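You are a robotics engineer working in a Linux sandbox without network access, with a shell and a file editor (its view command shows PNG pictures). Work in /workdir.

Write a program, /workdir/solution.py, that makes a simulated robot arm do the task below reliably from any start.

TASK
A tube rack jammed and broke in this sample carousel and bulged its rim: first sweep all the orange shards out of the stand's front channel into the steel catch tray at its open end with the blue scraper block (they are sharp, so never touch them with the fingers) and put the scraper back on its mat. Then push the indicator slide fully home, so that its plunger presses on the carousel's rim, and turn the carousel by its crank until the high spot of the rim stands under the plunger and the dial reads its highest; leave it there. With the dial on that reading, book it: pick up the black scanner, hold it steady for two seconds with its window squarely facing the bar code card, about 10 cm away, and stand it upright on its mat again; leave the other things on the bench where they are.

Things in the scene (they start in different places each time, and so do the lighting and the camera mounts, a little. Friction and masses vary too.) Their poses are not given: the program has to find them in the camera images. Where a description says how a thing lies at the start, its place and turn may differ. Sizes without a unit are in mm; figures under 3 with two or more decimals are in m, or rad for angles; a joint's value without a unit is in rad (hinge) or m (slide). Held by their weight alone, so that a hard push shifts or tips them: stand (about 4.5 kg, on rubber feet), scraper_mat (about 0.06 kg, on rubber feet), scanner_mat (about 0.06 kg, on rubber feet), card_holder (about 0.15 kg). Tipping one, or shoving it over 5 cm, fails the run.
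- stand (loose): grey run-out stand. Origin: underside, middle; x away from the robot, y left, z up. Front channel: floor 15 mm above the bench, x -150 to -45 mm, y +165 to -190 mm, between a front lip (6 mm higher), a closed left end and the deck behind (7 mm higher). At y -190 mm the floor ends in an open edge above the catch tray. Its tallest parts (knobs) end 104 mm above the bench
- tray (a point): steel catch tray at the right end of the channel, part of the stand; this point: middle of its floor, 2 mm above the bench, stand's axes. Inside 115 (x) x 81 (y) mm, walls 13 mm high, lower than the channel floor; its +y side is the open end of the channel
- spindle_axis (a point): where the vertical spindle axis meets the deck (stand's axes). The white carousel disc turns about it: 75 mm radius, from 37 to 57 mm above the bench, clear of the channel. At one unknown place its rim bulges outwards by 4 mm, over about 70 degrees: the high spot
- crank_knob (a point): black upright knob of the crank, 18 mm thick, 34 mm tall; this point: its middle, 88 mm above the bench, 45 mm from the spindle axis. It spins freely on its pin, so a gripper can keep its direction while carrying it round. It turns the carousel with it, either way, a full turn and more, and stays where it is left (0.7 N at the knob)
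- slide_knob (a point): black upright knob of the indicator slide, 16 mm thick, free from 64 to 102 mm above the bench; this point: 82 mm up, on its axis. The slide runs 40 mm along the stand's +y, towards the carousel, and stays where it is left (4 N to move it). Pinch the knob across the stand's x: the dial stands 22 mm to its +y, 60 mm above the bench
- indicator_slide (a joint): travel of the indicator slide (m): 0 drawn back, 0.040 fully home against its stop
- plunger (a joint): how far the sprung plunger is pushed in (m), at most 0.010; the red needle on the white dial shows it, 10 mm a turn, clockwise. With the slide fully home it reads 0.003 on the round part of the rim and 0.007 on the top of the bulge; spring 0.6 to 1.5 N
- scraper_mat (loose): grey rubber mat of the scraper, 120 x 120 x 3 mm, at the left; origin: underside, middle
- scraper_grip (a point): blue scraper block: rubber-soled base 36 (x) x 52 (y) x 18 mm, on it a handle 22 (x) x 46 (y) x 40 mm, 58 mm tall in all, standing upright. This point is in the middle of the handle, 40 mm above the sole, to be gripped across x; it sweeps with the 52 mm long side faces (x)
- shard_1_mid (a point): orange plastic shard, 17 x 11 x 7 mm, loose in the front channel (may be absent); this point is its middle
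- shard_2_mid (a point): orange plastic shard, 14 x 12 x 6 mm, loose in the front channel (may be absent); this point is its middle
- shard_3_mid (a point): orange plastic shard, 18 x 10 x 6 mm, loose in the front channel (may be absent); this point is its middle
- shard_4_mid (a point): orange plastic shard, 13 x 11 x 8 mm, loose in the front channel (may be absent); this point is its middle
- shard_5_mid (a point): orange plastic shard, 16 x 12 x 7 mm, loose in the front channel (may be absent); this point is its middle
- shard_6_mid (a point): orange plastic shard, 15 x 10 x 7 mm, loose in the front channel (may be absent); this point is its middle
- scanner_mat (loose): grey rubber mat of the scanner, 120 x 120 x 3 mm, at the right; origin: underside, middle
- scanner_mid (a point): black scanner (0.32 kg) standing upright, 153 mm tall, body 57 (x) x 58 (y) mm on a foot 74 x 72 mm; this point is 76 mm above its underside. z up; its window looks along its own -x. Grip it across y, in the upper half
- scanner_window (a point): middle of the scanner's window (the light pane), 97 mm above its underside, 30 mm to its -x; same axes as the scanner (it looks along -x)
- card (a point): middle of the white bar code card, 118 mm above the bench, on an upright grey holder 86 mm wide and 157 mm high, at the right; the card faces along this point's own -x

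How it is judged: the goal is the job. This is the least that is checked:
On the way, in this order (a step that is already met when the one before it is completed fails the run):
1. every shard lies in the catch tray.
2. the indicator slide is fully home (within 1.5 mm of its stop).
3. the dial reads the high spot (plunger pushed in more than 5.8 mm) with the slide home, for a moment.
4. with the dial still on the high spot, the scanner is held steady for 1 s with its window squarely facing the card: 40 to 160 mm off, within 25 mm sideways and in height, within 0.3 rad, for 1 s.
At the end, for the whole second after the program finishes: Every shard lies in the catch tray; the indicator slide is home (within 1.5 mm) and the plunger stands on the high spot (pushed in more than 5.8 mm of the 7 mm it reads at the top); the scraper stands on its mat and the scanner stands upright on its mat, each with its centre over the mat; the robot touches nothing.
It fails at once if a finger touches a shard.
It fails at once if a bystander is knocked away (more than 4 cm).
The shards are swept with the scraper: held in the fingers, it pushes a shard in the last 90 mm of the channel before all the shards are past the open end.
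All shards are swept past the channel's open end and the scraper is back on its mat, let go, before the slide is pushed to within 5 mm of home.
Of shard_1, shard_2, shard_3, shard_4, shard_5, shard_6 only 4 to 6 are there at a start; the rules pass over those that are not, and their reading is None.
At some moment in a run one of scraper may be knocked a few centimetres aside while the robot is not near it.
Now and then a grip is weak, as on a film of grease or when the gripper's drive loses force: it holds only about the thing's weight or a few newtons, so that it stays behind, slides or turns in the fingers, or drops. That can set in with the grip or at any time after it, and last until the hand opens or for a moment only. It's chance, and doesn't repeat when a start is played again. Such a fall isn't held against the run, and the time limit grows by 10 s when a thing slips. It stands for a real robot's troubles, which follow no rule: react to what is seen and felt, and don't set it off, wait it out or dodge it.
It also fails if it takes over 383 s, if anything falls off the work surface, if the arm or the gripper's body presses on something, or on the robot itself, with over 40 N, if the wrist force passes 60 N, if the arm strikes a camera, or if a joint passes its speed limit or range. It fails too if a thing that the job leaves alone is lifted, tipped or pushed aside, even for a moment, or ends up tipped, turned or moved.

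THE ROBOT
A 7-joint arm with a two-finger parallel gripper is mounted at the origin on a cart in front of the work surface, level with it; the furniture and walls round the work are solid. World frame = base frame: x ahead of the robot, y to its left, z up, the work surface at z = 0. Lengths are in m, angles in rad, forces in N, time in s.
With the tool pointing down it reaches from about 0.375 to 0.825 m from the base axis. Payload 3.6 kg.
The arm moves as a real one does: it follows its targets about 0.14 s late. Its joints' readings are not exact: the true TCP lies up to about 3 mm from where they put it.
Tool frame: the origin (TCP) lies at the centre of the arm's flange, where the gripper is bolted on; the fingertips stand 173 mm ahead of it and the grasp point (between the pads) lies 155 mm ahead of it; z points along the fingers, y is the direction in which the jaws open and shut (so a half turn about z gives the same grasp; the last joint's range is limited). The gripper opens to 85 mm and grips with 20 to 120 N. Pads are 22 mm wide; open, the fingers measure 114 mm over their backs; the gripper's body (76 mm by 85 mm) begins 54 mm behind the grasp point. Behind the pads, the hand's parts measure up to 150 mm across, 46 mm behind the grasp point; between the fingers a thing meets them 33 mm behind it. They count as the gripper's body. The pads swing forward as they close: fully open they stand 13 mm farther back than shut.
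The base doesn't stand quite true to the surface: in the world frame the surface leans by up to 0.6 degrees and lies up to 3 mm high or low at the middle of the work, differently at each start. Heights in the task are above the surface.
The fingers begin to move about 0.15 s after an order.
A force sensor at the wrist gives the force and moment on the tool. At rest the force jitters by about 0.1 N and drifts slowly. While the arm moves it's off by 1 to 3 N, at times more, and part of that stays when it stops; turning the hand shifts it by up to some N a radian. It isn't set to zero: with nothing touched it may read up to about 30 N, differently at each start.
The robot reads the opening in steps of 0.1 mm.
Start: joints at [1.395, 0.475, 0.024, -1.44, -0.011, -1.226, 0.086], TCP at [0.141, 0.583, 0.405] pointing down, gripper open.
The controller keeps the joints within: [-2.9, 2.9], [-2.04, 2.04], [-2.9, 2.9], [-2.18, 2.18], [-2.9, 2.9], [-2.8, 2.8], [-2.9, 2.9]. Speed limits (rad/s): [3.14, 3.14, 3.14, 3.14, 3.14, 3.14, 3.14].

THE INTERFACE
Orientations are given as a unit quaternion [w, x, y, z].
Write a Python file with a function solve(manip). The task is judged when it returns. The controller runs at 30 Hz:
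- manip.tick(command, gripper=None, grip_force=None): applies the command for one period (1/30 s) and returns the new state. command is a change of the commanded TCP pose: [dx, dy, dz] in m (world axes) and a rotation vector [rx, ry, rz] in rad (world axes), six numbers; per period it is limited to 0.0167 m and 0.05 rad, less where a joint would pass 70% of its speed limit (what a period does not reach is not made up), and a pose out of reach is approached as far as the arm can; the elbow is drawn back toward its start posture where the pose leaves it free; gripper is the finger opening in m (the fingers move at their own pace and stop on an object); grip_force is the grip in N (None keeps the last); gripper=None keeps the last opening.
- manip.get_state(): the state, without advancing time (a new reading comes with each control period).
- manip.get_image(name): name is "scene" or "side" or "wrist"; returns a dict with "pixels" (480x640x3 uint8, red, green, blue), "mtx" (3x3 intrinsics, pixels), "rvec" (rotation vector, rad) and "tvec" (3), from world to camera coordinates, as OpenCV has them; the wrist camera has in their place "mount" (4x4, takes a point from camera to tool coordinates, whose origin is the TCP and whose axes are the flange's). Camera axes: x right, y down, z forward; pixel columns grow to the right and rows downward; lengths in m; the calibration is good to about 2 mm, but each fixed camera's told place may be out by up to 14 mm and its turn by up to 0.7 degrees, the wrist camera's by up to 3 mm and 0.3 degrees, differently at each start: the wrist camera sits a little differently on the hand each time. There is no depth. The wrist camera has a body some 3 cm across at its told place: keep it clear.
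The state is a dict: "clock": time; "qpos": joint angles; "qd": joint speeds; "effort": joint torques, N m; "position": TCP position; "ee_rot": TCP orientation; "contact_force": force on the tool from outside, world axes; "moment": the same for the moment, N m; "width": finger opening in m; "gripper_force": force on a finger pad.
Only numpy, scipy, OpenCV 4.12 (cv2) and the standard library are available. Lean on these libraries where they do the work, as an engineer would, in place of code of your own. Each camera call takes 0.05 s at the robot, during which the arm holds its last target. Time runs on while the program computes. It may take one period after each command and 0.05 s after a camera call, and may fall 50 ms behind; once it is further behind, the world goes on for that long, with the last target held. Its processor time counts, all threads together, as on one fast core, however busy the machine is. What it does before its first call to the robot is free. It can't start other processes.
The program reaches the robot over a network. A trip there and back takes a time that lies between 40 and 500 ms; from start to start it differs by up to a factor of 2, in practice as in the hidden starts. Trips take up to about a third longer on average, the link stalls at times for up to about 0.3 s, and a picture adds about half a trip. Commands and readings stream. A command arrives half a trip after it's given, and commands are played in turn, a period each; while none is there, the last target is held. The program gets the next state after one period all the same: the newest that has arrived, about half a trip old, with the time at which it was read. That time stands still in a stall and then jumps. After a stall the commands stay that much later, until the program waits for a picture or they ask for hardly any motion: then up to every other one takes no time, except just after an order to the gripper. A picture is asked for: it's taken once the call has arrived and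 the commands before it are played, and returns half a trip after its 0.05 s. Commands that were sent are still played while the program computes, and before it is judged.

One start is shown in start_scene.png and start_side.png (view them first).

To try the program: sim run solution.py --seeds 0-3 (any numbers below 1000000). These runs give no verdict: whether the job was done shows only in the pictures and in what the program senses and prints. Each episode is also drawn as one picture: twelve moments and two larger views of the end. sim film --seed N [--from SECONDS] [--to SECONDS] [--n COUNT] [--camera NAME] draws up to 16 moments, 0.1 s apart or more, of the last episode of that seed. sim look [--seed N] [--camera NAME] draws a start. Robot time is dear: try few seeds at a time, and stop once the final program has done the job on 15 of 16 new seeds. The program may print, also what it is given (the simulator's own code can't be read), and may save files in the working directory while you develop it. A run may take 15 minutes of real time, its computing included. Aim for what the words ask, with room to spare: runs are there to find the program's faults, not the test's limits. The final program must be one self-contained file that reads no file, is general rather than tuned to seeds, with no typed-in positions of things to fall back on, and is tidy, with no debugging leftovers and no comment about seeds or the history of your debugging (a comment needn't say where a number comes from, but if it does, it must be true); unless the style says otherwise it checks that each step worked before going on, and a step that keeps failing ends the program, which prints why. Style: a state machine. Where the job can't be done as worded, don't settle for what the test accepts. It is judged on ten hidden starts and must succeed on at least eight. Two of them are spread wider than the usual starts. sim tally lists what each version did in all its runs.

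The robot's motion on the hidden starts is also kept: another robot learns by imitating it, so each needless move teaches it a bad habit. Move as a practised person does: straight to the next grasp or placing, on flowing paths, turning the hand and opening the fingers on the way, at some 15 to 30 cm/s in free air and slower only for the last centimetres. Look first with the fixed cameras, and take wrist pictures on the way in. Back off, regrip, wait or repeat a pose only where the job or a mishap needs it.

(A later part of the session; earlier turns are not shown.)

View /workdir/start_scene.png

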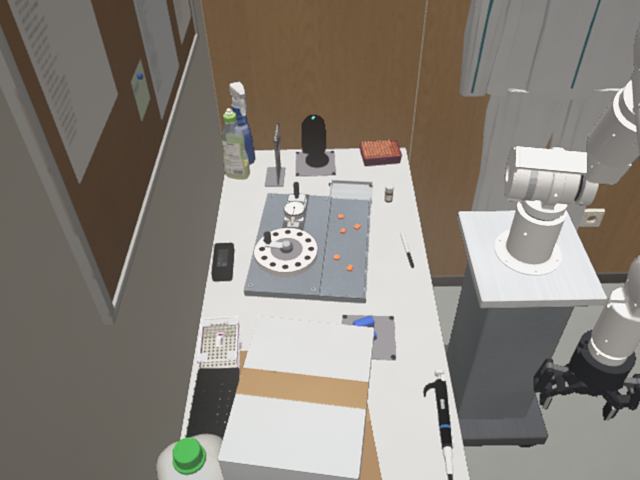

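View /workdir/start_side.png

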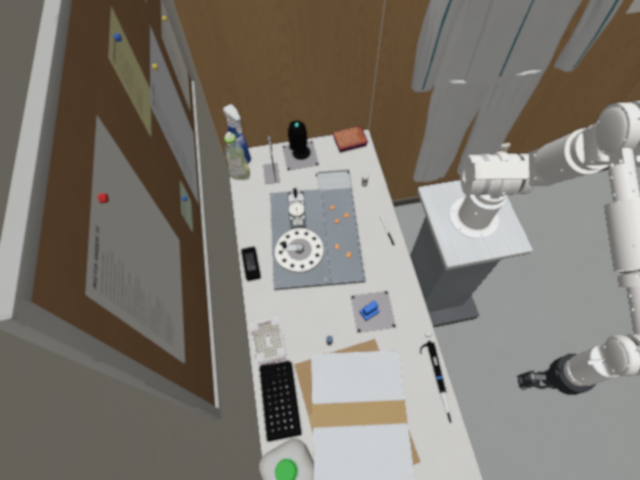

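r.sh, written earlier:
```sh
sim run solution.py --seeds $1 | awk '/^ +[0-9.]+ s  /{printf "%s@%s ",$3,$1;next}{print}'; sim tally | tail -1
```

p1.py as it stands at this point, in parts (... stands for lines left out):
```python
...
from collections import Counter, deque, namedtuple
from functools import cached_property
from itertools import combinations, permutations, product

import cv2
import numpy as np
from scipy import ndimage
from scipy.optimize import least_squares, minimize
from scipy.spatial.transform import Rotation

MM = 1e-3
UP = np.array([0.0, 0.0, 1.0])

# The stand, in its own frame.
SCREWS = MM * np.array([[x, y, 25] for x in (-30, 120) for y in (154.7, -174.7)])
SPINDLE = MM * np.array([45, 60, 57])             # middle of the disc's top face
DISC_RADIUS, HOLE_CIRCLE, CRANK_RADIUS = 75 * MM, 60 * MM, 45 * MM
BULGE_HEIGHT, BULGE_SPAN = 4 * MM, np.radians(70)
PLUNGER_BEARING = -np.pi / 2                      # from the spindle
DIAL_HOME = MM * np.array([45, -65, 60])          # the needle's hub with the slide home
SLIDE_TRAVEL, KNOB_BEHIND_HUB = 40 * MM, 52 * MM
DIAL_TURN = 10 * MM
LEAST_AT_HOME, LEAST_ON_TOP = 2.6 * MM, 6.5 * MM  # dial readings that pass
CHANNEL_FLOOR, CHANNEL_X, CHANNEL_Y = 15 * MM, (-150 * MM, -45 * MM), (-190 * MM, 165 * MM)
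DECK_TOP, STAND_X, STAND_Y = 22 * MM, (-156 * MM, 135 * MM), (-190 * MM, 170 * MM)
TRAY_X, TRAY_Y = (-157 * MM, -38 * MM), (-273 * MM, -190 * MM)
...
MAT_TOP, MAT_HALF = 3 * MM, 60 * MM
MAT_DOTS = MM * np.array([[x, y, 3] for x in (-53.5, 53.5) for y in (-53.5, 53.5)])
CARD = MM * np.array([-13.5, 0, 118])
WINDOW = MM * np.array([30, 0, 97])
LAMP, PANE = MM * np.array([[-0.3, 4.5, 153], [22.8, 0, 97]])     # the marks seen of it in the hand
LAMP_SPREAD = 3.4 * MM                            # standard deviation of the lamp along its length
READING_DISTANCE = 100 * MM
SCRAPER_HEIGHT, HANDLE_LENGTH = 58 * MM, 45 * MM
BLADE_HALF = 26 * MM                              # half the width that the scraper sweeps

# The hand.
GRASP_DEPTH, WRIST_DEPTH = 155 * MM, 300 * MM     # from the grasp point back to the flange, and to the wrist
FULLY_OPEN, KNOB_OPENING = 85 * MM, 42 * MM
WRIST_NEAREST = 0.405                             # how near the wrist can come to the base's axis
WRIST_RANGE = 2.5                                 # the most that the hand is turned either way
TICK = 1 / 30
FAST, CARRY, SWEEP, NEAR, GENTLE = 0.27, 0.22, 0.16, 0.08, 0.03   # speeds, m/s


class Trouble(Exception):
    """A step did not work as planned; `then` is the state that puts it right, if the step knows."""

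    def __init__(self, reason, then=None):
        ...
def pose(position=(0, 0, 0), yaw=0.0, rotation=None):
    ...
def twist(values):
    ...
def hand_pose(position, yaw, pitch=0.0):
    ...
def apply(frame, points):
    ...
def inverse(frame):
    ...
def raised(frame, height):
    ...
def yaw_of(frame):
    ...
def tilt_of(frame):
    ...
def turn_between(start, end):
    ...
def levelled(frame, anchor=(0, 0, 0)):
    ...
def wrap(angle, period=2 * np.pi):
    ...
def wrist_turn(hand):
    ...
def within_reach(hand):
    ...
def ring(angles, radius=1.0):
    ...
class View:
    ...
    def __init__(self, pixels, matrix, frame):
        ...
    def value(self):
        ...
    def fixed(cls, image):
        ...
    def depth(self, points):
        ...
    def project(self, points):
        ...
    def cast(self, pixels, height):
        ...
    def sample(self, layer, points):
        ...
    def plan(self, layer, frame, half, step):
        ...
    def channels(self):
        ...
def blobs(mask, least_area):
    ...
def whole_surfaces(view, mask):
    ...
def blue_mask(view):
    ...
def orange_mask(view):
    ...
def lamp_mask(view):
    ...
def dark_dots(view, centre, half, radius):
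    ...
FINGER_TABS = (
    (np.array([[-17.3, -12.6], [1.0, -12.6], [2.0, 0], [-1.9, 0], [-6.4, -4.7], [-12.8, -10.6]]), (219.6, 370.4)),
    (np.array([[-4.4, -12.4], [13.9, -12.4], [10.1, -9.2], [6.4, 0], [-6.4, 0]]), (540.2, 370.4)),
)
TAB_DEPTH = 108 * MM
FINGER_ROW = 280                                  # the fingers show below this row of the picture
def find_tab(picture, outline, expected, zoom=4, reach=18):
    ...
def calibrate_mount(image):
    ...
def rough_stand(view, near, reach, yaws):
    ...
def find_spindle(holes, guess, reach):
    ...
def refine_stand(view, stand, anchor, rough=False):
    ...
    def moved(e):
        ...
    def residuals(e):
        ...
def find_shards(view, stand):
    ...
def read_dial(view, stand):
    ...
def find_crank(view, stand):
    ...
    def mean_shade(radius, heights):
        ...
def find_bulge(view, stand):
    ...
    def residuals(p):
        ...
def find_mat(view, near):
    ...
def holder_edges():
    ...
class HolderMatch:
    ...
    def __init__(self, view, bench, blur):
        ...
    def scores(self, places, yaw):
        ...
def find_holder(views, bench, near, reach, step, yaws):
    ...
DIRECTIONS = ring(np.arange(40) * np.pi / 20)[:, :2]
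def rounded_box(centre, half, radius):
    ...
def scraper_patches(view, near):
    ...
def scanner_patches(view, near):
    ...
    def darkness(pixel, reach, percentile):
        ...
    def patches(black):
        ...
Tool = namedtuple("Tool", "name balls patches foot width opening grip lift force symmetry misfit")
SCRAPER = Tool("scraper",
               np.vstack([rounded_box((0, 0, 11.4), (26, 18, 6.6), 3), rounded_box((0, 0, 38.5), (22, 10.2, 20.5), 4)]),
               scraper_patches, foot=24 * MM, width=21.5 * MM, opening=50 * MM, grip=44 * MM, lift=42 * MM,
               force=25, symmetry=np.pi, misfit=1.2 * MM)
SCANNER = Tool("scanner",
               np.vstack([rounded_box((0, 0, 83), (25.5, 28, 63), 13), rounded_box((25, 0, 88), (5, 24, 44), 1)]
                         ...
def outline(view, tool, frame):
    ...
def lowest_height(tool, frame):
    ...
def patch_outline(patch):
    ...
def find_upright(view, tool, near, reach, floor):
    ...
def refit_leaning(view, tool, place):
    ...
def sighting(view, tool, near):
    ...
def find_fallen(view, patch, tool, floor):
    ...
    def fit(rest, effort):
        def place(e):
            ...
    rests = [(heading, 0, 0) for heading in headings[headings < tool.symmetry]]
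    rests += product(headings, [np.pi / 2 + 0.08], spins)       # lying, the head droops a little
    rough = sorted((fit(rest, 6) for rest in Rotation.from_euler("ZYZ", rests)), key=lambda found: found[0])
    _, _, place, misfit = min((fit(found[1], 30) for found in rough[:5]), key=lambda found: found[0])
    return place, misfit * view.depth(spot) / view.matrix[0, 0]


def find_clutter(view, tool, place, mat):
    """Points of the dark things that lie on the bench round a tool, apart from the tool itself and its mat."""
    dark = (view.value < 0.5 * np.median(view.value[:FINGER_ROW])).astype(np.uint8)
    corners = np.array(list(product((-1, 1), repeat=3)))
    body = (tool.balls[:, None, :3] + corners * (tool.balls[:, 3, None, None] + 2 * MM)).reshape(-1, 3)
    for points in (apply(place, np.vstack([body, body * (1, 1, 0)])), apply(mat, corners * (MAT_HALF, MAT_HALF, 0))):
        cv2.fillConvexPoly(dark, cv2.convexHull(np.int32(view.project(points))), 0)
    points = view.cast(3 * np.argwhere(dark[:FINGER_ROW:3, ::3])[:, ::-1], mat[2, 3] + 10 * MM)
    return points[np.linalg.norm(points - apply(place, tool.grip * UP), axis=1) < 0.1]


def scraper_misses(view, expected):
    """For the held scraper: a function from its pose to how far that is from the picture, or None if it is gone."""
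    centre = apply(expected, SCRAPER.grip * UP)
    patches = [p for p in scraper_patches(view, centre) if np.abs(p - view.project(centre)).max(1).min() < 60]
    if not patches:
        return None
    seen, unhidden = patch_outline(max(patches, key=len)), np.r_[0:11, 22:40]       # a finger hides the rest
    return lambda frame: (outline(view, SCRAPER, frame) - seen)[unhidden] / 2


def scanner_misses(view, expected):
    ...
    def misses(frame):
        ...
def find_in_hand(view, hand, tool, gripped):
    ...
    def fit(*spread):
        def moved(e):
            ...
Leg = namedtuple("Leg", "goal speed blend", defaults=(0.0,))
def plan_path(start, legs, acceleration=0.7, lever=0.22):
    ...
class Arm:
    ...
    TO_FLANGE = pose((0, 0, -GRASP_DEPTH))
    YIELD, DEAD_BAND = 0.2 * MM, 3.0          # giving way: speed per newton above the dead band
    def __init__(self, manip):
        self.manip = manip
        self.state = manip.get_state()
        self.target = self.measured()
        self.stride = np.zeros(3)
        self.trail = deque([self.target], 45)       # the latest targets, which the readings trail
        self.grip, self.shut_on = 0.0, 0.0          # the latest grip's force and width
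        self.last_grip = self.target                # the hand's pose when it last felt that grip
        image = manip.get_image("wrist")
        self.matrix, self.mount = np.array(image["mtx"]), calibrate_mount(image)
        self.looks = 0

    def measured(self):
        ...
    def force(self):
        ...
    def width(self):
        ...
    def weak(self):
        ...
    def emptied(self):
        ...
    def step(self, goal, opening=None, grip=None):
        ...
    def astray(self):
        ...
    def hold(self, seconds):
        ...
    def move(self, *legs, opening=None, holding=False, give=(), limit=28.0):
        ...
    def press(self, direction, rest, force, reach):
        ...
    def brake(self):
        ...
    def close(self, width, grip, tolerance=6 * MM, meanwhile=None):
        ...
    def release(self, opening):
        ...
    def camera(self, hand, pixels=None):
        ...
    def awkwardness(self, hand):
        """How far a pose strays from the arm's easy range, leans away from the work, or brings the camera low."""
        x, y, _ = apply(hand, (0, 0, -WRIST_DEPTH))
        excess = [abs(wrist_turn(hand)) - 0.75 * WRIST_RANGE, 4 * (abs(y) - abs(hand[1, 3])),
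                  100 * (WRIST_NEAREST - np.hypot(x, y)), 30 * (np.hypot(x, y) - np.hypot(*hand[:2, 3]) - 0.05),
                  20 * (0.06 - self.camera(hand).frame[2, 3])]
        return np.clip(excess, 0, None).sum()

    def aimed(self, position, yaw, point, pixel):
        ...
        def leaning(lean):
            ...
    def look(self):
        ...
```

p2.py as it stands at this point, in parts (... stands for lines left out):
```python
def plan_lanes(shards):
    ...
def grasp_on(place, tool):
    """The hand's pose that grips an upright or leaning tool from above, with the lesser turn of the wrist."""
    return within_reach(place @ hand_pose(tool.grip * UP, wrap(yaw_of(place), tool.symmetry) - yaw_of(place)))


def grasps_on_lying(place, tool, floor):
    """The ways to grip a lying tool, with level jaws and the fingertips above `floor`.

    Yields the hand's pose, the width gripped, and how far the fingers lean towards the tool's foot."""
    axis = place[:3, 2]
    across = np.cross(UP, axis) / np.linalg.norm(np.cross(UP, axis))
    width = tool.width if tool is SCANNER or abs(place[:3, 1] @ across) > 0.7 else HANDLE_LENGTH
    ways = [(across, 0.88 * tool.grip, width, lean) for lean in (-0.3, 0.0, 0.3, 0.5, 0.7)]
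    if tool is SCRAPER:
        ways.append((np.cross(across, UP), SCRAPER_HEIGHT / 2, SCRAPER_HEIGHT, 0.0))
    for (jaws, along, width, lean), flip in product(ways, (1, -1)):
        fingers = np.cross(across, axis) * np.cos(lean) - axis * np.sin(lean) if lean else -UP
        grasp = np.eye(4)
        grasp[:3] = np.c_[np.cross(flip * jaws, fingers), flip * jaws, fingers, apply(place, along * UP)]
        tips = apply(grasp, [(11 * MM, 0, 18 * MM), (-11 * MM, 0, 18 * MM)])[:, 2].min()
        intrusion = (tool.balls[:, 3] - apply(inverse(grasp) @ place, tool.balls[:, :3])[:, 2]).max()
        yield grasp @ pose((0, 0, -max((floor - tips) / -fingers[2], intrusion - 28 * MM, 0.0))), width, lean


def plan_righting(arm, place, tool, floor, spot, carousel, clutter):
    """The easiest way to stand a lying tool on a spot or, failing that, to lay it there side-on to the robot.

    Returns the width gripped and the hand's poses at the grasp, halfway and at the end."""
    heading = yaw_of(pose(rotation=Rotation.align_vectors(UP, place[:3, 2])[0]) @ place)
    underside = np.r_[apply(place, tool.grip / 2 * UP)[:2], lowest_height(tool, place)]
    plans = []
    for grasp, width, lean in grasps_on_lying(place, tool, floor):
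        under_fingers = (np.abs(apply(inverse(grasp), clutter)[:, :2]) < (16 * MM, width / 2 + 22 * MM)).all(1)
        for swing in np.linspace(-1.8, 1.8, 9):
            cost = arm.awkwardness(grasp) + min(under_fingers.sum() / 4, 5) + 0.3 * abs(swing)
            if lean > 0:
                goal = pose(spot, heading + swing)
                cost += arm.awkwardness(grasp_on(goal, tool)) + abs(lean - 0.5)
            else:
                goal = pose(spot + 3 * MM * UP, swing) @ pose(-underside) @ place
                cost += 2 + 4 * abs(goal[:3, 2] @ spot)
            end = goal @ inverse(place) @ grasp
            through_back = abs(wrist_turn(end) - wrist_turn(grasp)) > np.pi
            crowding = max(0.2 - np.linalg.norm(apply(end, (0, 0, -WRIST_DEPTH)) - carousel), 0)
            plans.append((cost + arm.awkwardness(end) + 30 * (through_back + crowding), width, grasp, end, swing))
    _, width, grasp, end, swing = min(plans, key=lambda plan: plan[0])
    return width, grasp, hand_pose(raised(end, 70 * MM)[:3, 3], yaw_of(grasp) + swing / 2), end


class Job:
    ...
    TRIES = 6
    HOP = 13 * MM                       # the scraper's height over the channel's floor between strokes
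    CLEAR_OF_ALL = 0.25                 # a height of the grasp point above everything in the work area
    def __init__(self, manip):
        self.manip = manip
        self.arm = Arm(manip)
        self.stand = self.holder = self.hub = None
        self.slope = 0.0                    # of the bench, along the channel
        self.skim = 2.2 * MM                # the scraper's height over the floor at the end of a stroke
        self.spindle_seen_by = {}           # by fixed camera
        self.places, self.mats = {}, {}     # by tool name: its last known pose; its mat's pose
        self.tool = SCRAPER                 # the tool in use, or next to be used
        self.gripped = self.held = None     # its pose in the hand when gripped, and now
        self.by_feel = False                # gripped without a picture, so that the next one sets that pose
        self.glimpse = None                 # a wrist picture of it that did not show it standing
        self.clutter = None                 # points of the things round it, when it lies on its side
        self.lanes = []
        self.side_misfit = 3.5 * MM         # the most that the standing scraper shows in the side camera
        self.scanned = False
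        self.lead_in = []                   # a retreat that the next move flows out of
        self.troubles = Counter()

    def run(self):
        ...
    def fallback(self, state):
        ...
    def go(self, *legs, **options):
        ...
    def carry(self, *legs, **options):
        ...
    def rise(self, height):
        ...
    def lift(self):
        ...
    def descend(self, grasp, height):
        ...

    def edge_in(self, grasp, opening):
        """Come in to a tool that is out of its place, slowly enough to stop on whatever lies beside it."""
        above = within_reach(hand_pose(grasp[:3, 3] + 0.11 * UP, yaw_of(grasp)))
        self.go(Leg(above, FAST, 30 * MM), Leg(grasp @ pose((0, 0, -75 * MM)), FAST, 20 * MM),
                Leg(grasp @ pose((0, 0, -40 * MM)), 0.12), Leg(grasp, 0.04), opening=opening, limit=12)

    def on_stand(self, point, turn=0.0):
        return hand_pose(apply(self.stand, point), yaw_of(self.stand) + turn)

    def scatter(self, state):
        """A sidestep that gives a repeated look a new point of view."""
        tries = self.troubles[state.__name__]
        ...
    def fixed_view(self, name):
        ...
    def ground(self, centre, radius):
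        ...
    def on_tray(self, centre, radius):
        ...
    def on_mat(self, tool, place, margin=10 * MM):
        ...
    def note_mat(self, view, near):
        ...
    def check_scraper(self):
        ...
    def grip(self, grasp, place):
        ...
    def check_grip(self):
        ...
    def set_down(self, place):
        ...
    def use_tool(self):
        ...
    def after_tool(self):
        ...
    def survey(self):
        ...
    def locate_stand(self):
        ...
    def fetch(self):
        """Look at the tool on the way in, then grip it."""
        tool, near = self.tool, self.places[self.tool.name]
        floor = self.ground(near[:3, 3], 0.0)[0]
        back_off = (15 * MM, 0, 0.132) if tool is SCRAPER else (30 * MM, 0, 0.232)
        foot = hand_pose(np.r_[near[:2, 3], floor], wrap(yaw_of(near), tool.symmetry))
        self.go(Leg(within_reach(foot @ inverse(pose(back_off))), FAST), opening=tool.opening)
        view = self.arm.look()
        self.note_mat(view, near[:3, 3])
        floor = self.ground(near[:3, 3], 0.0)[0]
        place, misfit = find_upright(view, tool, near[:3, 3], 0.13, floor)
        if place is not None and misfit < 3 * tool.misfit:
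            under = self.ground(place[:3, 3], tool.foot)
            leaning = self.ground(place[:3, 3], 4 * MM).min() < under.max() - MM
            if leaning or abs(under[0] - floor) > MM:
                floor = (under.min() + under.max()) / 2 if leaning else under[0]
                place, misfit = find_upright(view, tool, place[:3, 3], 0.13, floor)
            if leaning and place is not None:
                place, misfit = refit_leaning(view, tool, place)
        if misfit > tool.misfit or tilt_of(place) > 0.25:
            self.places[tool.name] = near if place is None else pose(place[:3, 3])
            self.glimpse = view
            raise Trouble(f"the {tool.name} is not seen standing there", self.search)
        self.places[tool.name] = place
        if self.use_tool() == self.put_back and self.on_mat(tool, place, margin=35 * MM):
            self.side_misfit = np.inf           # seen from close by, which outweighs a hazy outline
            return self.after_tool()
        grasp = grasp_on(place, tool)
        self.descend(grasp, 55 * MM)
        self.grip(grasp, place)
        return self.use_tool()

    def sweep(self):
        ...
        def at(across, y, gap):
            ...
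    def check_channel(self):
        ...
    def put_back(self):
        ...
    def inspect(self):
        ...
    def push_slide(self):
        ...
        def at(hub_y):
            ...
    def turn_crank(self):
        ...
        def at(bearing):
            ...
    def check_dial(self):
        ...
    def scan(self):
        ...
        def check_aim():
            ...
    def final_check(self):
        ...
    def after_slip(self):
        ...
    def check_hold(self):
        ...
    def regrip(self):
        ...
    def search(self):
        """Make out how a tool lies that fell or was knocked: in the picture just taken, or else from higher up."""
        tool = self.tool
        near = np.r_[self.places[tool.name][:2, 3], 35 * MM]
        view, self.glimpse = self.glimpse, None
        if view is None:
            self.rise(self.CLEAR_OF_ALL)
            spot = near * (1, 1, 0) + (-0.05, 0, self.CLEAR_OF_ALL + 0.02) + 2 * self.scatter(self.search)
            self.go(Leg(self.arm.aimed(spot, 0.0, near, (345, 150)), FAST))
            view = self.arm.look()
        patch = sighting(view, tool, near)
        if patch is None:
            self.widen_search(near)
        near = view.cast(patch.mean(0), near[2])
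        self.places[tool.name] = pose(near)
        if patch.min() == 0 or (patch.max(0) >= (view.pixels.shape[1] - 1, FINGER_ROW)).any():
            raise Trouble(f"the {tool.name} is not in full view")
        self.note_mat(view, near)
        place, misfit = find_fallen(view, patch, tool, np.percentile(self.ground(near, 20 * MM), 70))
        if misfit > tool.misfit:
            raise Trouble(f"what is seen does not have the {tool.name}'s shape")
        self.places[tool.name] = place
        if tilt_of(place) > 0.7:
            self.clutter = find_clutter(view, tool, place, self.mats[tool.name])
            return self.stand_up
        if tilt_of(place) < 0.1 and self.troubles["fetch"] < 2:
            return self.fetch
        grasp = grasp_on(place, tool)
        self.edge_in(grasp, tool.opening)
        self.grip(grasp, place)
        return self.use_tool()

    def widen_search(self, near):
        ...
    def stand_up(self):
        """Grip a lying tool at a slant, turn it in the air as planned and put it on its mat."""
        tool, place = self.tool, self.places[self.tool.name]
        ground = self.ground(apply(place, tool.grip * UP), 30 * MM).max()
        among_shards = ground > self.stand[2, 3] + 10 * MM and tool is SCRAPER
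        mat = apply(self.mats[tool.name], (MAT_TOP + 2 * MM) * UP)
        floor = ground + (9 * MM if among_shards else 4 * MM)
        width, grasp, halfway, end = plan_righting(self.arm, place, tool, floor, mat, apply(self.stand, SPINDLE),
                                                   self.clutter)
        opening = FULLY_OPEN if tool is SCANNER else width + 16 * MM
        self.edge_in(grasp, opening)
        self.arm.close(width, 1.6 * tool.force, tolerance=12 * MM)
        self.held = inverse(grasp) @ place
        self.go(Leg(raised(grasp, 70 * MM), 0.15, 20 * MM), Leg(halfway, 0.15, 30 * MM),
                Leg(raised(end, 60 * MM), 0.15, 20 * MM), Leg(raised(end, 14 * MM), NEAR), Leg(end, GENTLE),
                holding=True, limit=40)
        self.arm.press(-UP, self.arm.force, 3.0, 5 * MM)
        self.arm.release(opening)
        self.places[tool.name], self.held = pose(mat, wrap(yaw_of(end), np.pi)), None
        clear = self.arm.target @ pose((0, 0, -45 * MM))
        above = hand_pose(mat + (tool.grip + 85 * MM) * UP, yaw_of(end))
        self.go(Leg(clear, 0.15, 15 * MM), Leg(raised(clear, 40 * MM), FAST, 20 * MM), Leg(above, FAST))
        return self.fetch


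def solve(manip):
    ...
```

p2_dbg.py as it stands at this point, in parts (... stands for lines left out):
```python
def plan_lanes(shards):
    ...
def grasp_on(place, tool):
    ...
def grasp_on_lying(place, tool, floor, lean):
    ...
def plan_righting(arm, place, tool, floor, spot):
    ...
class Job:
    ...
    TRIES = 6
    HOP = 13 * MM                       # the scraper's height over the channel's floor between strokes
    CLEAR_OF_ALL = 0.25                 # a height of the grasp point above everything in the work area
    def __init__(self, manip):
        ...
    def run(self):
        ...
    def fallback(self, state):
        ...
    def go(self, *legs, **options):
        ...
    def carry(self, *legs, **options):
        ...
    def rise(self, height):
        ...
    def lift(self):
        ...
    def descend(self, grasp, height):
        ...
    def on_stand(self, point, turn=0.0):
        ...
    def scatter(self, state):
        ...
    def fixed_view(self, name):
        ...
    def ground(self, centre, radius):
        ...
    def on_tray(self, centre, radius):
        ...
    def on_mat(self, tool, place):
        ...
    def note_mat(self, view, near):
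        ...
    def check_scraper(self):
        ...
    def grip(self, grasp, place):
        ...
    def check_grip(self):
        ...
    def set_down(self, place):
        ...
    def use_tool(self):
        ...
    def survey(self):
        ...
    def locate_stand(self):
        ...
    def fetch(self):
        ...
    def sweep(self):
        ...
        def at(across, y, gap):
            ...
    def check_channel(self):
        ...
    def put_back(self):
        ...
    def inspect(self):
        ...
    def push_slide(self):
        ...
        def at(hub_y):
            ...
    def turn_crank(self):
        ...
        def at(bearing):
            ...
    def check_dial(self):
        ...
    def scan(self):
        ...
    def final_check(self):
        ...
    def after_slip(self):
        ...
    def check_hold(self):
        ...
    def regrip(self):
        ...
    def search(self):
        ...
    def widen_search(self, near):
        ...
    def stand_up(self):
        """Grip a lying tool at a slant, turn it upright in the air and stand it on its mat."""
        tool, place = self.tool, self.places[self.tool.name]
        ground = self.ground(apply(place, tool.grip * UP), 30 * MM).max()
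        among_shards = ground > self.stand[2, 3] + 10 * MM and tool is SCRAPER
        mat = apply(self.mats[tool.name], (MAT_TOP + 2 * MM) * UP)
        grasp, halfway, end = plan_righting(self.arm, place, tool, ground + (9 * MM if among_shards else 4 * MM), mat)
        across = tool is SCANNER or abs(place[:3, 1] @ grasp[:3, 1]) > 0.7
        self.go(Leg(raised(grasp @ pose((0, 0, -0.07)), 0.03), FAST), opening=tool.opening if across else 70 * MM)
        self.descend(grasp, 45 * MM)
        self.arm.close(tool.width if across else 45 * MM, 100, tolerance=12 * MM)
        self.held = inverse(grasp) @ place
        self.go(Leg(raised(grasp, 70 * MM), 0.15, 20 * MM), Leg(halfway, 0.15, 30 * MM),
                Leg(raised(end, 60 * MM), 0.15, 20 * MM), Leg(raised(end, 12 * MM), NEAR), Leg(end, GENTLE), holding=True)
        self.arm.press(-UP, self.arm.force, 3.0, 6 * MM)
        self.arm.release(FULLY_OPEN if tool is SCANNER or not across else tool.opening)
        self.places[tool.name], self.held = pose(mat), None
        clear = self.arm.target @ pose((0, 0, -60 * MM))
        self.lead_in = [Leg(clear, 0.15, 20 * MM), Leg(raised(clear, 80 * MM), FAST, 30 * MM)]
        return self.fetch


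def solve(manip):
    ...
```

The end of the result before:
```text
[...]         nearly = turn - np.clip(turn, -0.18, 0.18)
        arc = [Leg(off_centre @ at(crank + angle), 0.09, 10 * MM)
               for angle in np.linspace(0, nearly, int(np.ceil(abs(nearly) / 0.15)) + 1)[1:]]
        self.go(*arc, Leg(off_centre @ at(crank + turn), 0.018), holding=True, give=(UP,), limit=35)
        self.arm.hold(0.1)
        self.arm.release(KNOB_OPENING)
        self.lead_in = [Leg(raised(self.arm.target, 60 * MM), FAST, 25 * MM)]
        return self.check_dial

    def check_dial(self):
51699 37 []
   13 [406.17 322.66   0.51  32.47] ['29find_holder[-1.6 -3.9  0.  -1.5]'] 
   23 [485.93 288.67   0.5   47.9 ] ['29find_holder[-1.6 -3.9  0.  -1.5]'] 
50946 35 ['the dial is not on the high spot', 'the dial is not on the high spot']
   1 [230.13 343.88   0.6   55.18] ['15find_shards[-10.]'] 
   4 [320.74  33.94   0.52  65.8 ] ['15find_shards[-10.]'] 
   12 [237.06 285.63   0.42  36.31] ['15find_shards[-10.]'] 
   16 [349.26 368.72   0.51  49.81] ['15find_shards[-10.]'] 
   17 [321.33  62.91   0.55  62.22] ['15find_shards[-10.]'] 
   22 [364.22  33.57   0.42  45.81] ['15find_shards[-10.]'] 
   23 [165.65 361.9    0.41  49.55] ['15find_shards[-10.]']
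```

```bash
cd /workdir && sh r.sh 500-504
```

```text
seed 500: ran (53.73 s, 0.28 s of it while the program computed)
  peaks (forces smoothed over 0.04 s; joint_speed as a share of its limit): {'wrist_N': 17.51, 'joint_speed': 0.35}
  printed:
survey@0.0 locate_stand@0.0 fetch@4.0 sweep@7.5 sweep@12.3 check_channel@18.3 put_back@18.8 inspect@23.1 push_slide@26.1 turn_crank@31.1              the dial reads 2.75 mm
check_dial@36.9              the dial reads 6.67 mm
fetch@40.1 scan@43.9 put_back@48.0 final_check@50.4     Done: shards in the tray, dial on the high spot, card scanned, tools on their mats.
seed 501: ran (57.98 s, 0.23 s of it while the program computed)
  peaks (forces smoothed over 0.04 s; joint_speed as a share of its limit): {'wrist_N': 24.12, 'joint_speed': 0.34}
  printed:
survey@0.0 locate_stand@0.0              the deck's screws are not in the wrist picture
locate_stand@4.5 fetch@5.7 sweep@9.4 sweep@14.2 check_channel@20.2 put_back@20.8 inspect@25.2 push_slide@28.2 turn_crank@34.0              the dial reads 2.72 mm
check_dial@39.5              the dial reads 6.69 mm
fetch@42.8 scan@47.0 put_back@51.7 final_check@54.4     Done: shards in the tray, dial on the high spot, card scanned, tools on their mats.
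seed 502: ran (55.81 s, 0.32 s of it while the program computed)
  peaks (forces smoothed over 0.04 s; joint_speed as a share of its limit): {'wrist_N': 21.84, 'joint_speed': 0.35}
  printed:
survey@0.0 locate_stand@0.0 fetch@4.3 sweep@7.9 sweep@12.9 check_channel@18.8 put_back@19.3 inspect@23.5 push_slide@26.3 turn_crank@32.5              the dial reads 2.75 mm
check_dial@38.7              the dial reads 6.69 mm
fetch@41.6 scan@45.7 put_back@50.1 final_check@52.5     Done: shards in the tray, dial on the high spot, card scanned, tools on their mats.
seed 503: ran (66.77 s, 0.36 s of it while the program computed)
  peaks (forces smoothed over 0.04 s; joint_speed as a share of its limit): {'wrist_N': 18.72, 'joint_speed': 0.4}
  printed:
survey@0.0 locate_stand@0.0 fetch@4.5 sweep@8.2 sweep@13.3 check_channel@19.4 put_back@20.0 inspect@24.6 push_slide@27.7 turn_crank@33.3              the dial reads 2.75 mm
check_dial@39.2              the dial reads 6.67 mm
fetch@42.5 scan@46.4 put_back@50.7 final_check@53.2              the scraper does not stand on its mat
fetch@54.8 put_back@60.7 final_check@63.4     Done: shards in the tray, dial on the high spot, card scanned, tools on their mats.
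seed 504: ran (53.43 s, 0.36 s of it while the program computed)
  peaks (forces smoothed over 0.04 s; joint_speed as a share of its limit): {'wrist_N': 20.91, 'joint_speed': 0.34}
  printed:
survey@0.0 locate_stand@0.0 fetch@4.2 sweep@7.6 sweep@12.3 check_channel@18.3 put_back@18.8 inspect@23.0 push_slide@25.9 turn_crank@31.8              the dial reads 2.75 mm
check_dial@37.1              the dial reads 6.67 mm
fetch@40.1 scan@43.7 put_back@47.8 final_check@50.1     Done: shards in the tray, dial on the high spot, card scanned, tools on their mats.
seed 500 drawn, picture: /workdir/pics/film_88_500.png
seed 501 drawn, picture: /workdir/pics/film_88_501.png
seed 502 drawn, picture: /workdir/pics/film_88_502.png
seed 503 drawn, picture: /workdir/pics/film_88_503.png
seed 504 drawn, picture: /workdir/pics/film_88_504.png
5 run
version 22, solution.py as it stands: 5 runs, on seeds 500-504; peak wrist force 24 N, highest fall 5 mm, largest shift of a thing to be left alone 0 mm
```

```bash
cd /workdir && sh r.sh 505-510
```

```text
seed 505: ran (66.68 s, 0.43 s of it while the program computed)
  peaks (forces smoothed over 0.04 s; joint_speed as a share of its limit): {'wrist_N': 21.75, 'joint_speed': 0.37}
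  printed:
survey@0.0 locate_stand@0.0 fetch@4.1 sweep@7.7 sweep@12.7 check_channel@18.8 put_back@19.3 inspect@23.8              the scraper does not stand on its mat
fetch@26.8 put_back@32.0 inspect@34.6 push_slide@37.6 turn_crank@43.3              the dial reads 2.75 mm
check_dial@49.4              the dial reads 6.64 mm
fetch@52.6 scan@56.4 put_back@60.7 final_check@63.3     Done: shards in the tray, dial on the high spot, card scanned, tools on their mats.
seed 506: ran (58.28 s, 0.35 s of it while the program computed)
  peaks (forces smoothed over 0.04 s; joint_speed as a share of its limit): {'wrist_N': 18.5, 'joint_speed': 0.42}
  printed:
survey@0.0 locate_stand@0.0 fetch@4.4 sweep@8.2 sweep@13.5 check_channel@19.7 put_back@20.3 inspect@25.0 push_slide@28.3 turn_crank@33.7              the dial reads 2.75 mm
check_dial@40.1              the dial reads 6.56 mm
fetch@43.3 scan@47.5 put_back@52.0 final_check@54.6     Done: shards in the tray, dial on the high spot, card scanned, tools on their mats.
seed 507: ran (68.47 s, 0.11 s of it while the program computed)
  peaks (forces smoothed over 0.04 s; joint_speed as a share of its limit): {'wrist_N': 19.91, 'joint_speed': 0.34}
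  printed:
survey@0.0 locate_stand@0.0 fetch@4.2 sweep@7.8 sweep@12.8 check_channel@18.8 put_back@19.3 inspect@23.8 push_slide@26.9 turn_crank@32.2              the dial reads 2.72 mm
check_dial@37.9              the dial reads 6.69 mm
fetch@41.1 scan@45.1 put_back@49.7 final_check@52.3              the scraper does not stand on its mat
fetch@54.0 put_back@60.0              the grip went slack
check_hold@60.4 regrip@60.9 put_back@62.5 final_check@65.2     Done: shards in the tray, dial on the high spot, card scanned, tools on their mats.
seed 508: ran (53.81 s, 0.26 s of it while the program computed)
  peaks (forces smoothed over 0.04 s; joint_speed as a share of its limit): {'wrist_N': 20.63, 'joint_speed': 0.35}
  printed:
survey@0.0 locate_stand@0.0 fetch@4.1 sweep@7.5 sweep@12.3 check_channel@18.2 put_back@18.7 inspect@22.8 push_slide@25.7 turn_crank@30.6              the dial reads 2.75 mm
check_dial@36.8              the dial reads 6.67 mm
fetch@39.8 scan@43.8 put_back@48.1 final_check@50.5     Done: shards in the tray, dial on the high spot, card scanned, tools on their mats.
seed 509: stopped at 32.14 s: the arm or the gripper's body pressed on something with over 40 N (gripper body on glove_carton_1_c0) (32.14 s, 0.43 s of it while the program computed)
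  peaks (forces smoothed over 0.04 s; joint_speed as a share of its limit): {'wrist_N': 35.83, 'joint_speed': 0.29}
  printed:
survey@0.0 locate_stand@0.0 fetch@4.4 sweep@8.0 sweep@12.9 check_channel@18.9 put_back@19.5 inspect@24.0              the scraper does not stand on its mat
fetch@27.1              the scraper is not seen standing there
search@30.7 stand_up@30.7 seed 510: ran (56.38 s, 0.35 s of it while the program computed)
  peaks (forces smoothed over 0.04 s; joint_speed as a share of its limit): {'wrist_N': 21.02, 'joint_speed': 0.38}
  printed:
survey@0.0 locate_stand@0.0 fetch@4.6 sweep@8.2 sweep@13.2 check_channel@18.3 put_back@18.9 inspect@23.4 push_slide@26.4 turn_crank@32.7              the dial reads 2.75 mm
check_dial@38.0              the dial reads 6.67 mm
fetch@41.1 scan@45.5 put_back@50.1 final_check@52.8     Done: shards in the tray, dial on the high spot, card scanned, tools on their mats.
seed 505 drawn, picture: /workdir/pics/film_94_505.png
seed 506 drawn, picture: /workdir/pics/film_94_506.png
seed 507 drawn, picture: /workdir/pics/film_94_507.png
seed 508 drawn, picture: /workdir/pics/film_94_508.png
seed 509 drawn, picture: /workdir/pics/film_94_509.png
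seed 510 drawn, picture: /workdir/pics/film_94_510.png
6 run
version 22, solution.py as it stands: 11 runs, on seeds 500-510; peak wrist force 36 N, highest fall 5 mm, largest shift of a thing to be left alone 0 mm
```

View /workdir/pics/film_94_509.png

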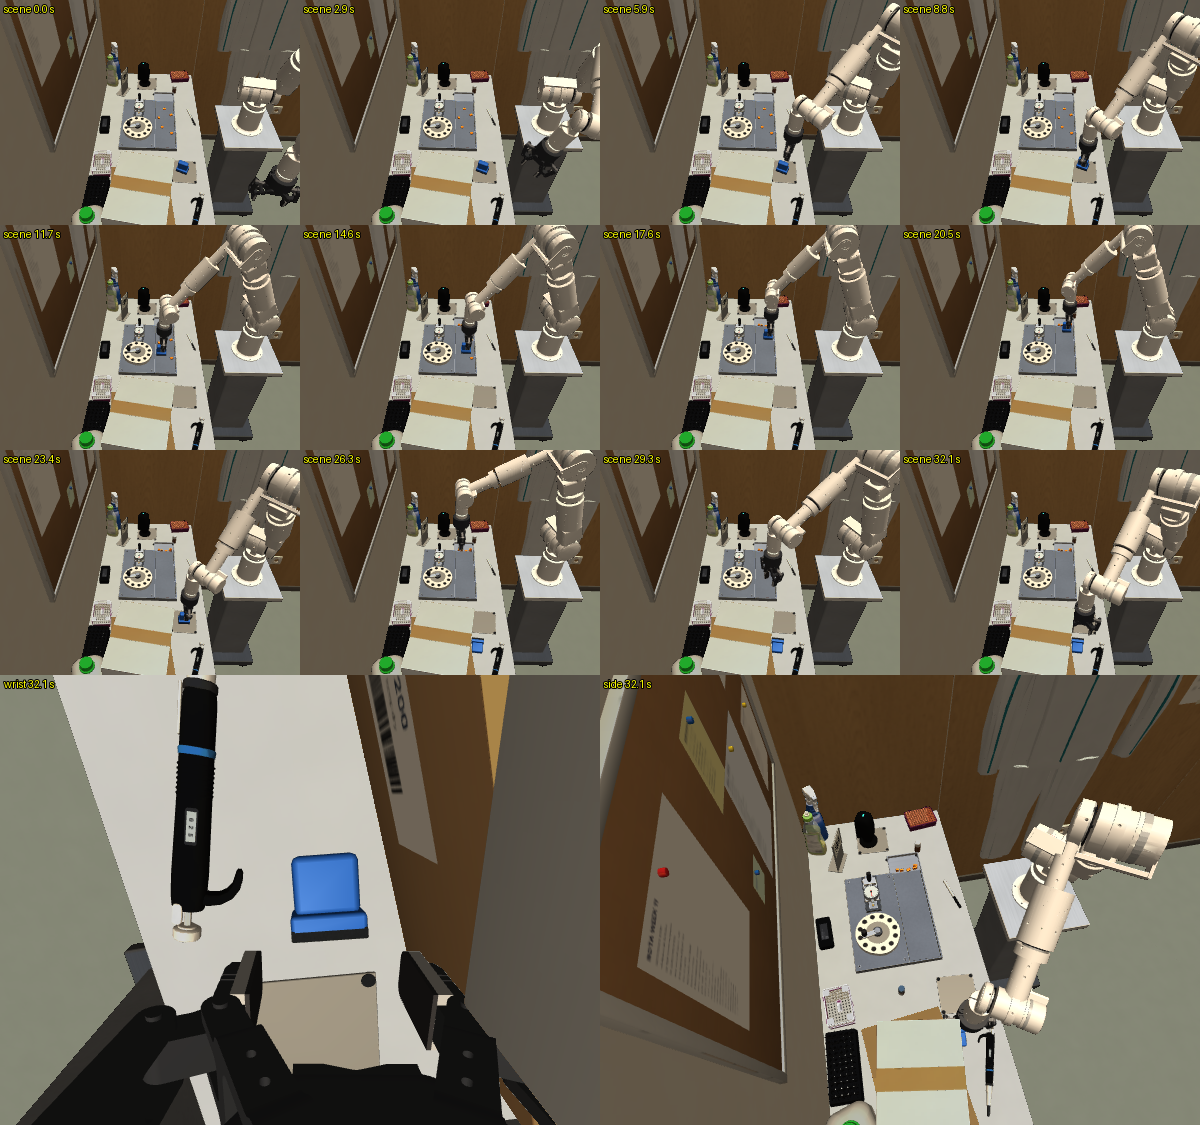

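```bash
cd /workdir && cp p1.py p1_v22.py && cp p2.py p2_v22.py && python3 - <<'E'
def rep(s,a,b):
    assert s.count(a)==1,(a,s.count(a)); return s.replace(a,b)
s=open('p1.py').read()
a=s.index('def find_clutter'); b=s.index('def scraper_misses')
s=s[:a]+'''def find_clutter(view, tool, place, mat):
    """Where on the bench dark or coloured things lie round a tool, and where such things stand that are bulky."""
    weakest = np.minimum.reduce(cv2.split(view.pixels[:FINGER_ROW]))
    dark = (weakest < 0.45 * np.percentile(weakest, 75)).astype(np.uint8)
    corners = np.array(list(product((-1, 1), repeat=3)))
    body = (tool.balls[:, None, :3] + corners * (tool.balls[:, 3, None, None] + 2 * MM)).reshape(-1, 3)
    for points in (apply(place, np.vstack([body, body * (1, 1, 0)])), apply(mat, corners * (MAT_HALF, MAT_HALF, 0))):
        cv2.fillConvexPoly(dark, cv2.convexHull(np.int32(view.project(points))), 0)
    bulk = int(40 * MM * view.matrix[0, 0] / view.depth(place[:3, 3]))
    labels = cv2.connectedComponents(dark)[1]
    bulky = np.isin(labels, labels[cv2.erode(dark, np.ones((bulk, bulk)), borderValue=0) > 0])
    return (view.cast(3 * np.argwhere(dark[::3, ::3])[:, ::-1], mat[2, 3] + 10 * MM),
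            view.cast(6 * np.argwhere(bulky[::6, ::6])[:, ::-1], mat[2, 3]))


'''+s[b:]
s=rep(s,"TICK = 1 / 30\n",'''HAND_BALLS = MM * np.array([[0, 48, -46, 22], [0, -48, -46, 22], [70, -20, -125, 22],     # knuckles and camera,
                            [0, 0, -90, 48], [0, 0, -200, 50], [0, 0, -300, 75]])       # body, flange and wrist
TICK = 1 / 30
''')
s=rep(s,"        self.looks = 0\n","        self.looks = 0\n        self.walls = np.array([[-1.0, 0.0]])        # x and y of tall things seen on the bench; at first, none near\n")
s=rep(s,'''        """How far a pose strays from the arm's easy range, leans away from the work, or brings the camera low."""
        x, y, _ = apply(hand, (0, 0, -WRIST_DEPTH))
''','''        """How far a pose strays from the arm's easy range, leans away from the work, or comes near to things."""
        x, y, _ = apply(hand, (0, 0, -WRIST_DEPTH))
        room = self.walls.query(apply(hand, HAND_BALLS[:, :3])[:, :2])[0] - HAND_BALLS[:, 3]
''')
s=rep(s,"20 * (0.06 - self.camera(hand).frame[2, 3])]","20 * (0.06 - self.camera(hand).frame[2, 3]), *(200 * (12 * MM - room))]")
s=rep(s,"self.walls = np.array([[-1.0, 0.0]])        # x and y of tall things seen on the bench; at first, none near","self.walls = KDTree(np.empty((0, 2)))       # x and y of the tall things seen on the bench")
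s=rep(s,"from scipy.spatial.transform","from scipy.spatial import KDTree\nfrom scipy.spatial.transform")
open('p1.py','w').write(s)

s=open('p2.py').read()
a=s.index("    Yields the hand's pose"); b=s.index("        tips = apply")
s=s[:a]+'''    Yields the hand's pose, the width gripped, and how far the fingers lean towards the tool's foot."""
    axis = place[:3, 2]
    across = np.cross(UP, axis) / np.linalg.norm(np.cross(UP, axis))
    width = tool.width if tool is SCANNER or abs(place[:3, 1] @ across) > 0.7 else HANDLE_LENGTH
    ways = [(across, np.cross(across, axis) * np.cos(lean) - axis * np.sin(lean), 0.88 * tool.grip, width, lean)
            for lean in (-0.3, 0.0, 0.3, 0.5, 0.7)]
    if tool is SCRAPER:         # also from sole to top, with the hand upright or tipped to either side
        ways += [(np.cross(across, UP), across * np.sin(tip) - UP * np.cos(tip), SCRAPER_HEIGHT / 2, SCRAPER_HEIGHT, 0)
                 for tip in (0.0, -0.3, 0.3)]
    for (jaws, fingers, along, width, lean), flip in product(ways, (1, -1)):
        grasp = np.eye(4)
        grasp[:3] = np.c_[np.cross(flip * jaws, fingers), flip * jaws, fingers, apply(place, along * UP)]
'''+s[b:]
s=rep(s,'''        for swing in np.linspace(-1.8, 1.8, 9):
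            cost = arm.awkwardness(grasp) + min(under_fingers.sum() / 4, 5) + 0.3 * abs(swing)
''','''        to_grip = arm.awkwardness(grasp) + min(under_fingers.sum() / 4, 5)
        for swing in np.linspace(-1.8, 1.8, 9):
            cost = to_grip + 0.3 * abs(swing)
''')
s=rep(s,"    return width, grasp, hand_pose(raised(end, 70 * MM)[:3, 3], yaw_of(grasp) + swing / 2), end","    return width, grasp, hand_pose(raised(end, 70 * MM)[:3, 3], yaw_of(grasp)), end")
s=rep(s,"width, grasp, end, swing))\n    _, width, grasp, end, swing = ","width, grasp, end))\n    _, width, grasp, end = ")
a=s.index("        above = within_reach(hand_pose(grasp"); b=s.index("    def on_stand(self")
s=s[:a]+'''        here, legs = self.arm.target, []
        room, nearest = self.arm.walls.query(here[:2, 3])
        if room < 0.2 and abs(wrist_turn(grasp) - wrist_turn(here)) > 0.8:      # turn where the camera can swing
            away = np.r_[here[:2, 3] - self.arm.walls.data[nearest], 0] / room * max(0.12 - room, 0)
            legs = [Leg(within_reach(hand_pose(here[:3, 3] + away, yaw_of(hand))), FAST, 20 * MM)
                    for hand in (here, grasp)]
        above = grasp @ pose((0, 0, -85 * MM))
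        legs += [Leg(raised(above, max(here[2, 3] - above[2, 3], 0)), CARRY, 30 * MM),
                 Leg(grasp @ pose((0, 0, -40 * MM)), 0.12), Leg(grasp, 0.04)]
        self.go(*legs, opening=opening, limit=12)

    def easiest_grasp(self, place):
        """Of the grasps from above on a standing tool, the one with most room that needs least turning."""
        grasp, turn = grasp_on(place, self.tool), wrist_turn(self.arm.target)
        return min((grasp @ pose(yaw=flip) for flip in np.arange(0, 2 * np.pi, self.tool.symmetry)),
                   key=lambda hand: self.arm.awkwardness(hand) + 0.2 * abs(wrist_turn(hand) - turn))

    def note_surroundings(self, view, place):
        """Remember the things round a tool that is out of its place.

        Bulky ones count as tall, unless they are the stand or, being nearer the robot, the floor."""
        self.clutter, bulky = find_clutter(view, self.tool, place, self.mats[self.tool.name])
        x, y, _ = apply(inverse(self.stand), bulky).T
        beside_stand = (x > STAND_X[1]) | (y > STAND_Y[1] + 30 * MM) | (y < TRAY_Y[0] - 30 * MM)
        tall = bulky[beside_stand & (bulky[:, 0] > self.mats[self.tool.name][0, 3] - 20 * MM), :2]
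        self.arm.walls = KDTree(np.vstack([self.arm.walls.data, tall]))

'''+s[b:]
s=rep(s,'''        foot = hand_pose(np.r_[near[:2, 3], floor], wrap(yaw_of(near), tool.symmetry))
        self.go(Leg(within_reach(foot @ inverse(pose(back_off))), FAST), opening=tool.opening)
''','''        self.go(Leg(within_reach(self.vantage(near, floor) @ inverse(pose(back_off))), FAST), opening=tool.opening)
''')
s=rep(s,'''    def on_stand(self''','''    def vantage(self, near, floor):
        """The spot to look down on, and the hand's turn there, for a tool thought to be at `near`.

        One that is beyond its mat, among the other things on the bench, is looked at from over the mat."""
        x, y, _ = near[:3, 3]
        mat_y = self.mats.get(self.tool.name, near)[1, 3]
        if np.hypot(*(self.arm.target - near)[:2, 3]) < 30 * MM:
            return hand_pose((x, y, floor), yaw_of(self.arm.target))
        if (y - mat_y) * np.sign(mat_y) > 30 * MM:
            return hand_pose((x, mat_y, floor), 0.0)
        return hand_pose((x, y, floor), wrap(yaw_of(near), self.tool.symmetry))

    def on_stand(self''')
s=rep(s,'''        grasp = grasp_on(place, tool)
        self.descend(grasp, 55 * MM)
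''','''        grasp = grasp_on(place, tool)
        if self.on_mat(tool, place) and abs(wrist_turn(grasp) - wrist_turn(self.arm.target)) < 1.2:
            self.descend(grasp, 55 * MM)
        else:
            self.note_surroundings(view, place)
            grasp = self.easiest_grasp(place)
            self.edge_in(grasp, tool.opening)
''')
s=rep(s,'''        if tilt_of(place) > 0.7:
            self.clutter = find_clutter(view, tool, place, self.mats[tool.name])
''','''        self.note_surroundings(view, place)
        if tilt_of(place) > 0.7:
''')
s=rep(s,'''        grasp = grasp_on(place, tool)
        self.edge_in(grasp, tool.opening)
        self.grip(grasp, place)
        return self.use_tool()

    def widen''','''        grasp = self.easiest_grasp(place)
        self.edge_in(grasp, tool.opening)
        self.grip(grasp, place)
        return self.use_tool()

    def widen''')
s=rep(s,"self.places[tool.name], self.held = pose(mat, wrap(yaw_of(end), np.pi)), None","self.places[tool.name], self.held = pose(mat), None")
s=rep(s,"# points of the things round it, when it lies on its side","# points of the things round it, when it is out of its place")
open('p2.py','w').write(s)
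E
grep -n "grasp_on(" p2.py; sed -n '/def fetch/,/def sweep/p;/def stand_up/,$p' p2.py
```

```text
19:def grasp_on(place, tool):
58:                cost += arm.awkwardness(grasp_on(goal, tool)) + abs(lean - 0.5)
169:        grasp, turn = grasp_on(place, self.tool), wrist_turn(self.arm.target)
358:        grasp = grasp_on(place, tool)
567:        grasp = grasp_on(flat, tool)
    def fetch(self):
        """Look at the tool on the way in, then grip it."""
        tool, near = self.tool, self.places[self.tool.name]
        floor = self.ground(near[:3, 3], 0.0)[0]
        back_off = (15 * MM, 0, 0.132) if tool is SCRAPER else (30 * MM, 0, 0.232)
        self.go(Leg(within_reach(self.vantage(near, floor) @ inverse(pose(back_off))), FAST), opening=tool.opening)
        view = self.arm.look()
        self.note_mat(view, near[:3, 3])
        floor = self.ground(near[:3, 3], 0.0)[0]
        place, misfit = find_upright(view, tool, near[:3, 3], 0.13, floor)
        if place is not None and misfit < 3 * tool.misfit:
            under = self.ground(place[:3, 3], tool.foot)
            leaning = self.ground(place[:3, 3], 4 * MM).min() < under.max() - MM
            if leaning or abs(under[0] - floor) > MM:
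                floor = (under.min() + under.max()) / 2 if leaning else under[0]
                place, misfit = find_upright(view, tool, place[:3, 3], 0.13, floor)
            if leaning and place is not None:
                place, misfit = refit_leaning(view, tool, place)
        if misfit > tool.misfit or tilt_of(place) > 0.25:
            self.places[tool.name] = near if place is None else pose(place[:3, 3])
            self.glimpse = view
            raise Trouble(f"the {tool.name} is not seen standing there", self.search)
        self.places[tool.name] = place
        if self.use_tool() == self.put_back and self.on_mat(tool, place, margin=35 * MM):
            self.side_misfit = np.inf           # seen from close by, which outweighs a hazy outline
            return self.after_tool()
        grasp = grasp_on(place, tool)
        if self.on_mat(tool, place) and abs(wrist_turn(grasp) - wrist_turn(self.arm.target)) < 1.2:
            self.descend(grasp, 55 * MM)
        else:
            self.note_surroundings(view, place)
            grasp = self.easiest_grasp(place)
            self.edge_in(grasp, tool.opening)
        self.grip(grasp, place)
        return self.use_tool()

    def sweep(self):
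    def stand_up(self):
        """Grip a lying tool at a slant, turn it in the air as planned and put it on its mat."""
        tool, place = self.tool, self.places[self.tool.name]
        ground = self.ground(apply(place, tool.grip * UP), 30 * MM).max()
        among_shards = ground > self.stand[2, 3] + 10 * MM and tool is SCRAPER
        mat = apply(self.mats[tool.name], (MAT_TOP + 2 * MM) * UP)
        floor = ground + (9 * MM if among_shards else 4 * MM)
        width, grasp, halfway, end = plan_righting(self.arm, place, tool, floor, mat, apply(self.stand, SPINDLE),
                                                   self.clutter)
        opening = FULLY_OPEN if tool is SCANNER else width + 16 * MM
        self.edge_in(grasp, opening)
        self.arm.close(width, 1.6 * tool.force, tolerance=12 * MM)
        self.held = inverse(grasp) @ place
        self.go(Leg(raised(grasp, 70 * MM), 0.15, 20 * MM), Leg(halfway, 0.15, 30 * MM),
                Leg(raised(end, 60 * MM), 0.15, 20 * MM), Leg(raised(end, 14 * MM), NEAR), Leg(end, GENTLE),
                holding=True, limit=40)
        self.arm.press(-UP, self.arm.force, 3.0, 5 * MM)
        self.arm.release(opening)
        self.places[tool.name], self.held = pose(mat), None
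        clear = self.arm.target @ pose((0, 0, -45 * MM))
        above = hand_pose(mat + (tool.grip + 85 * MM) * UP, yaw_of(end))
        self.go(Leg(clear, 0.15, 15 * MM), Leg(raised(clear, 40 * MM), FAST, 20 * MM), Leg(above, FAST))
        return self.fetch


def solve(manip):
    Job(manip).run()
```

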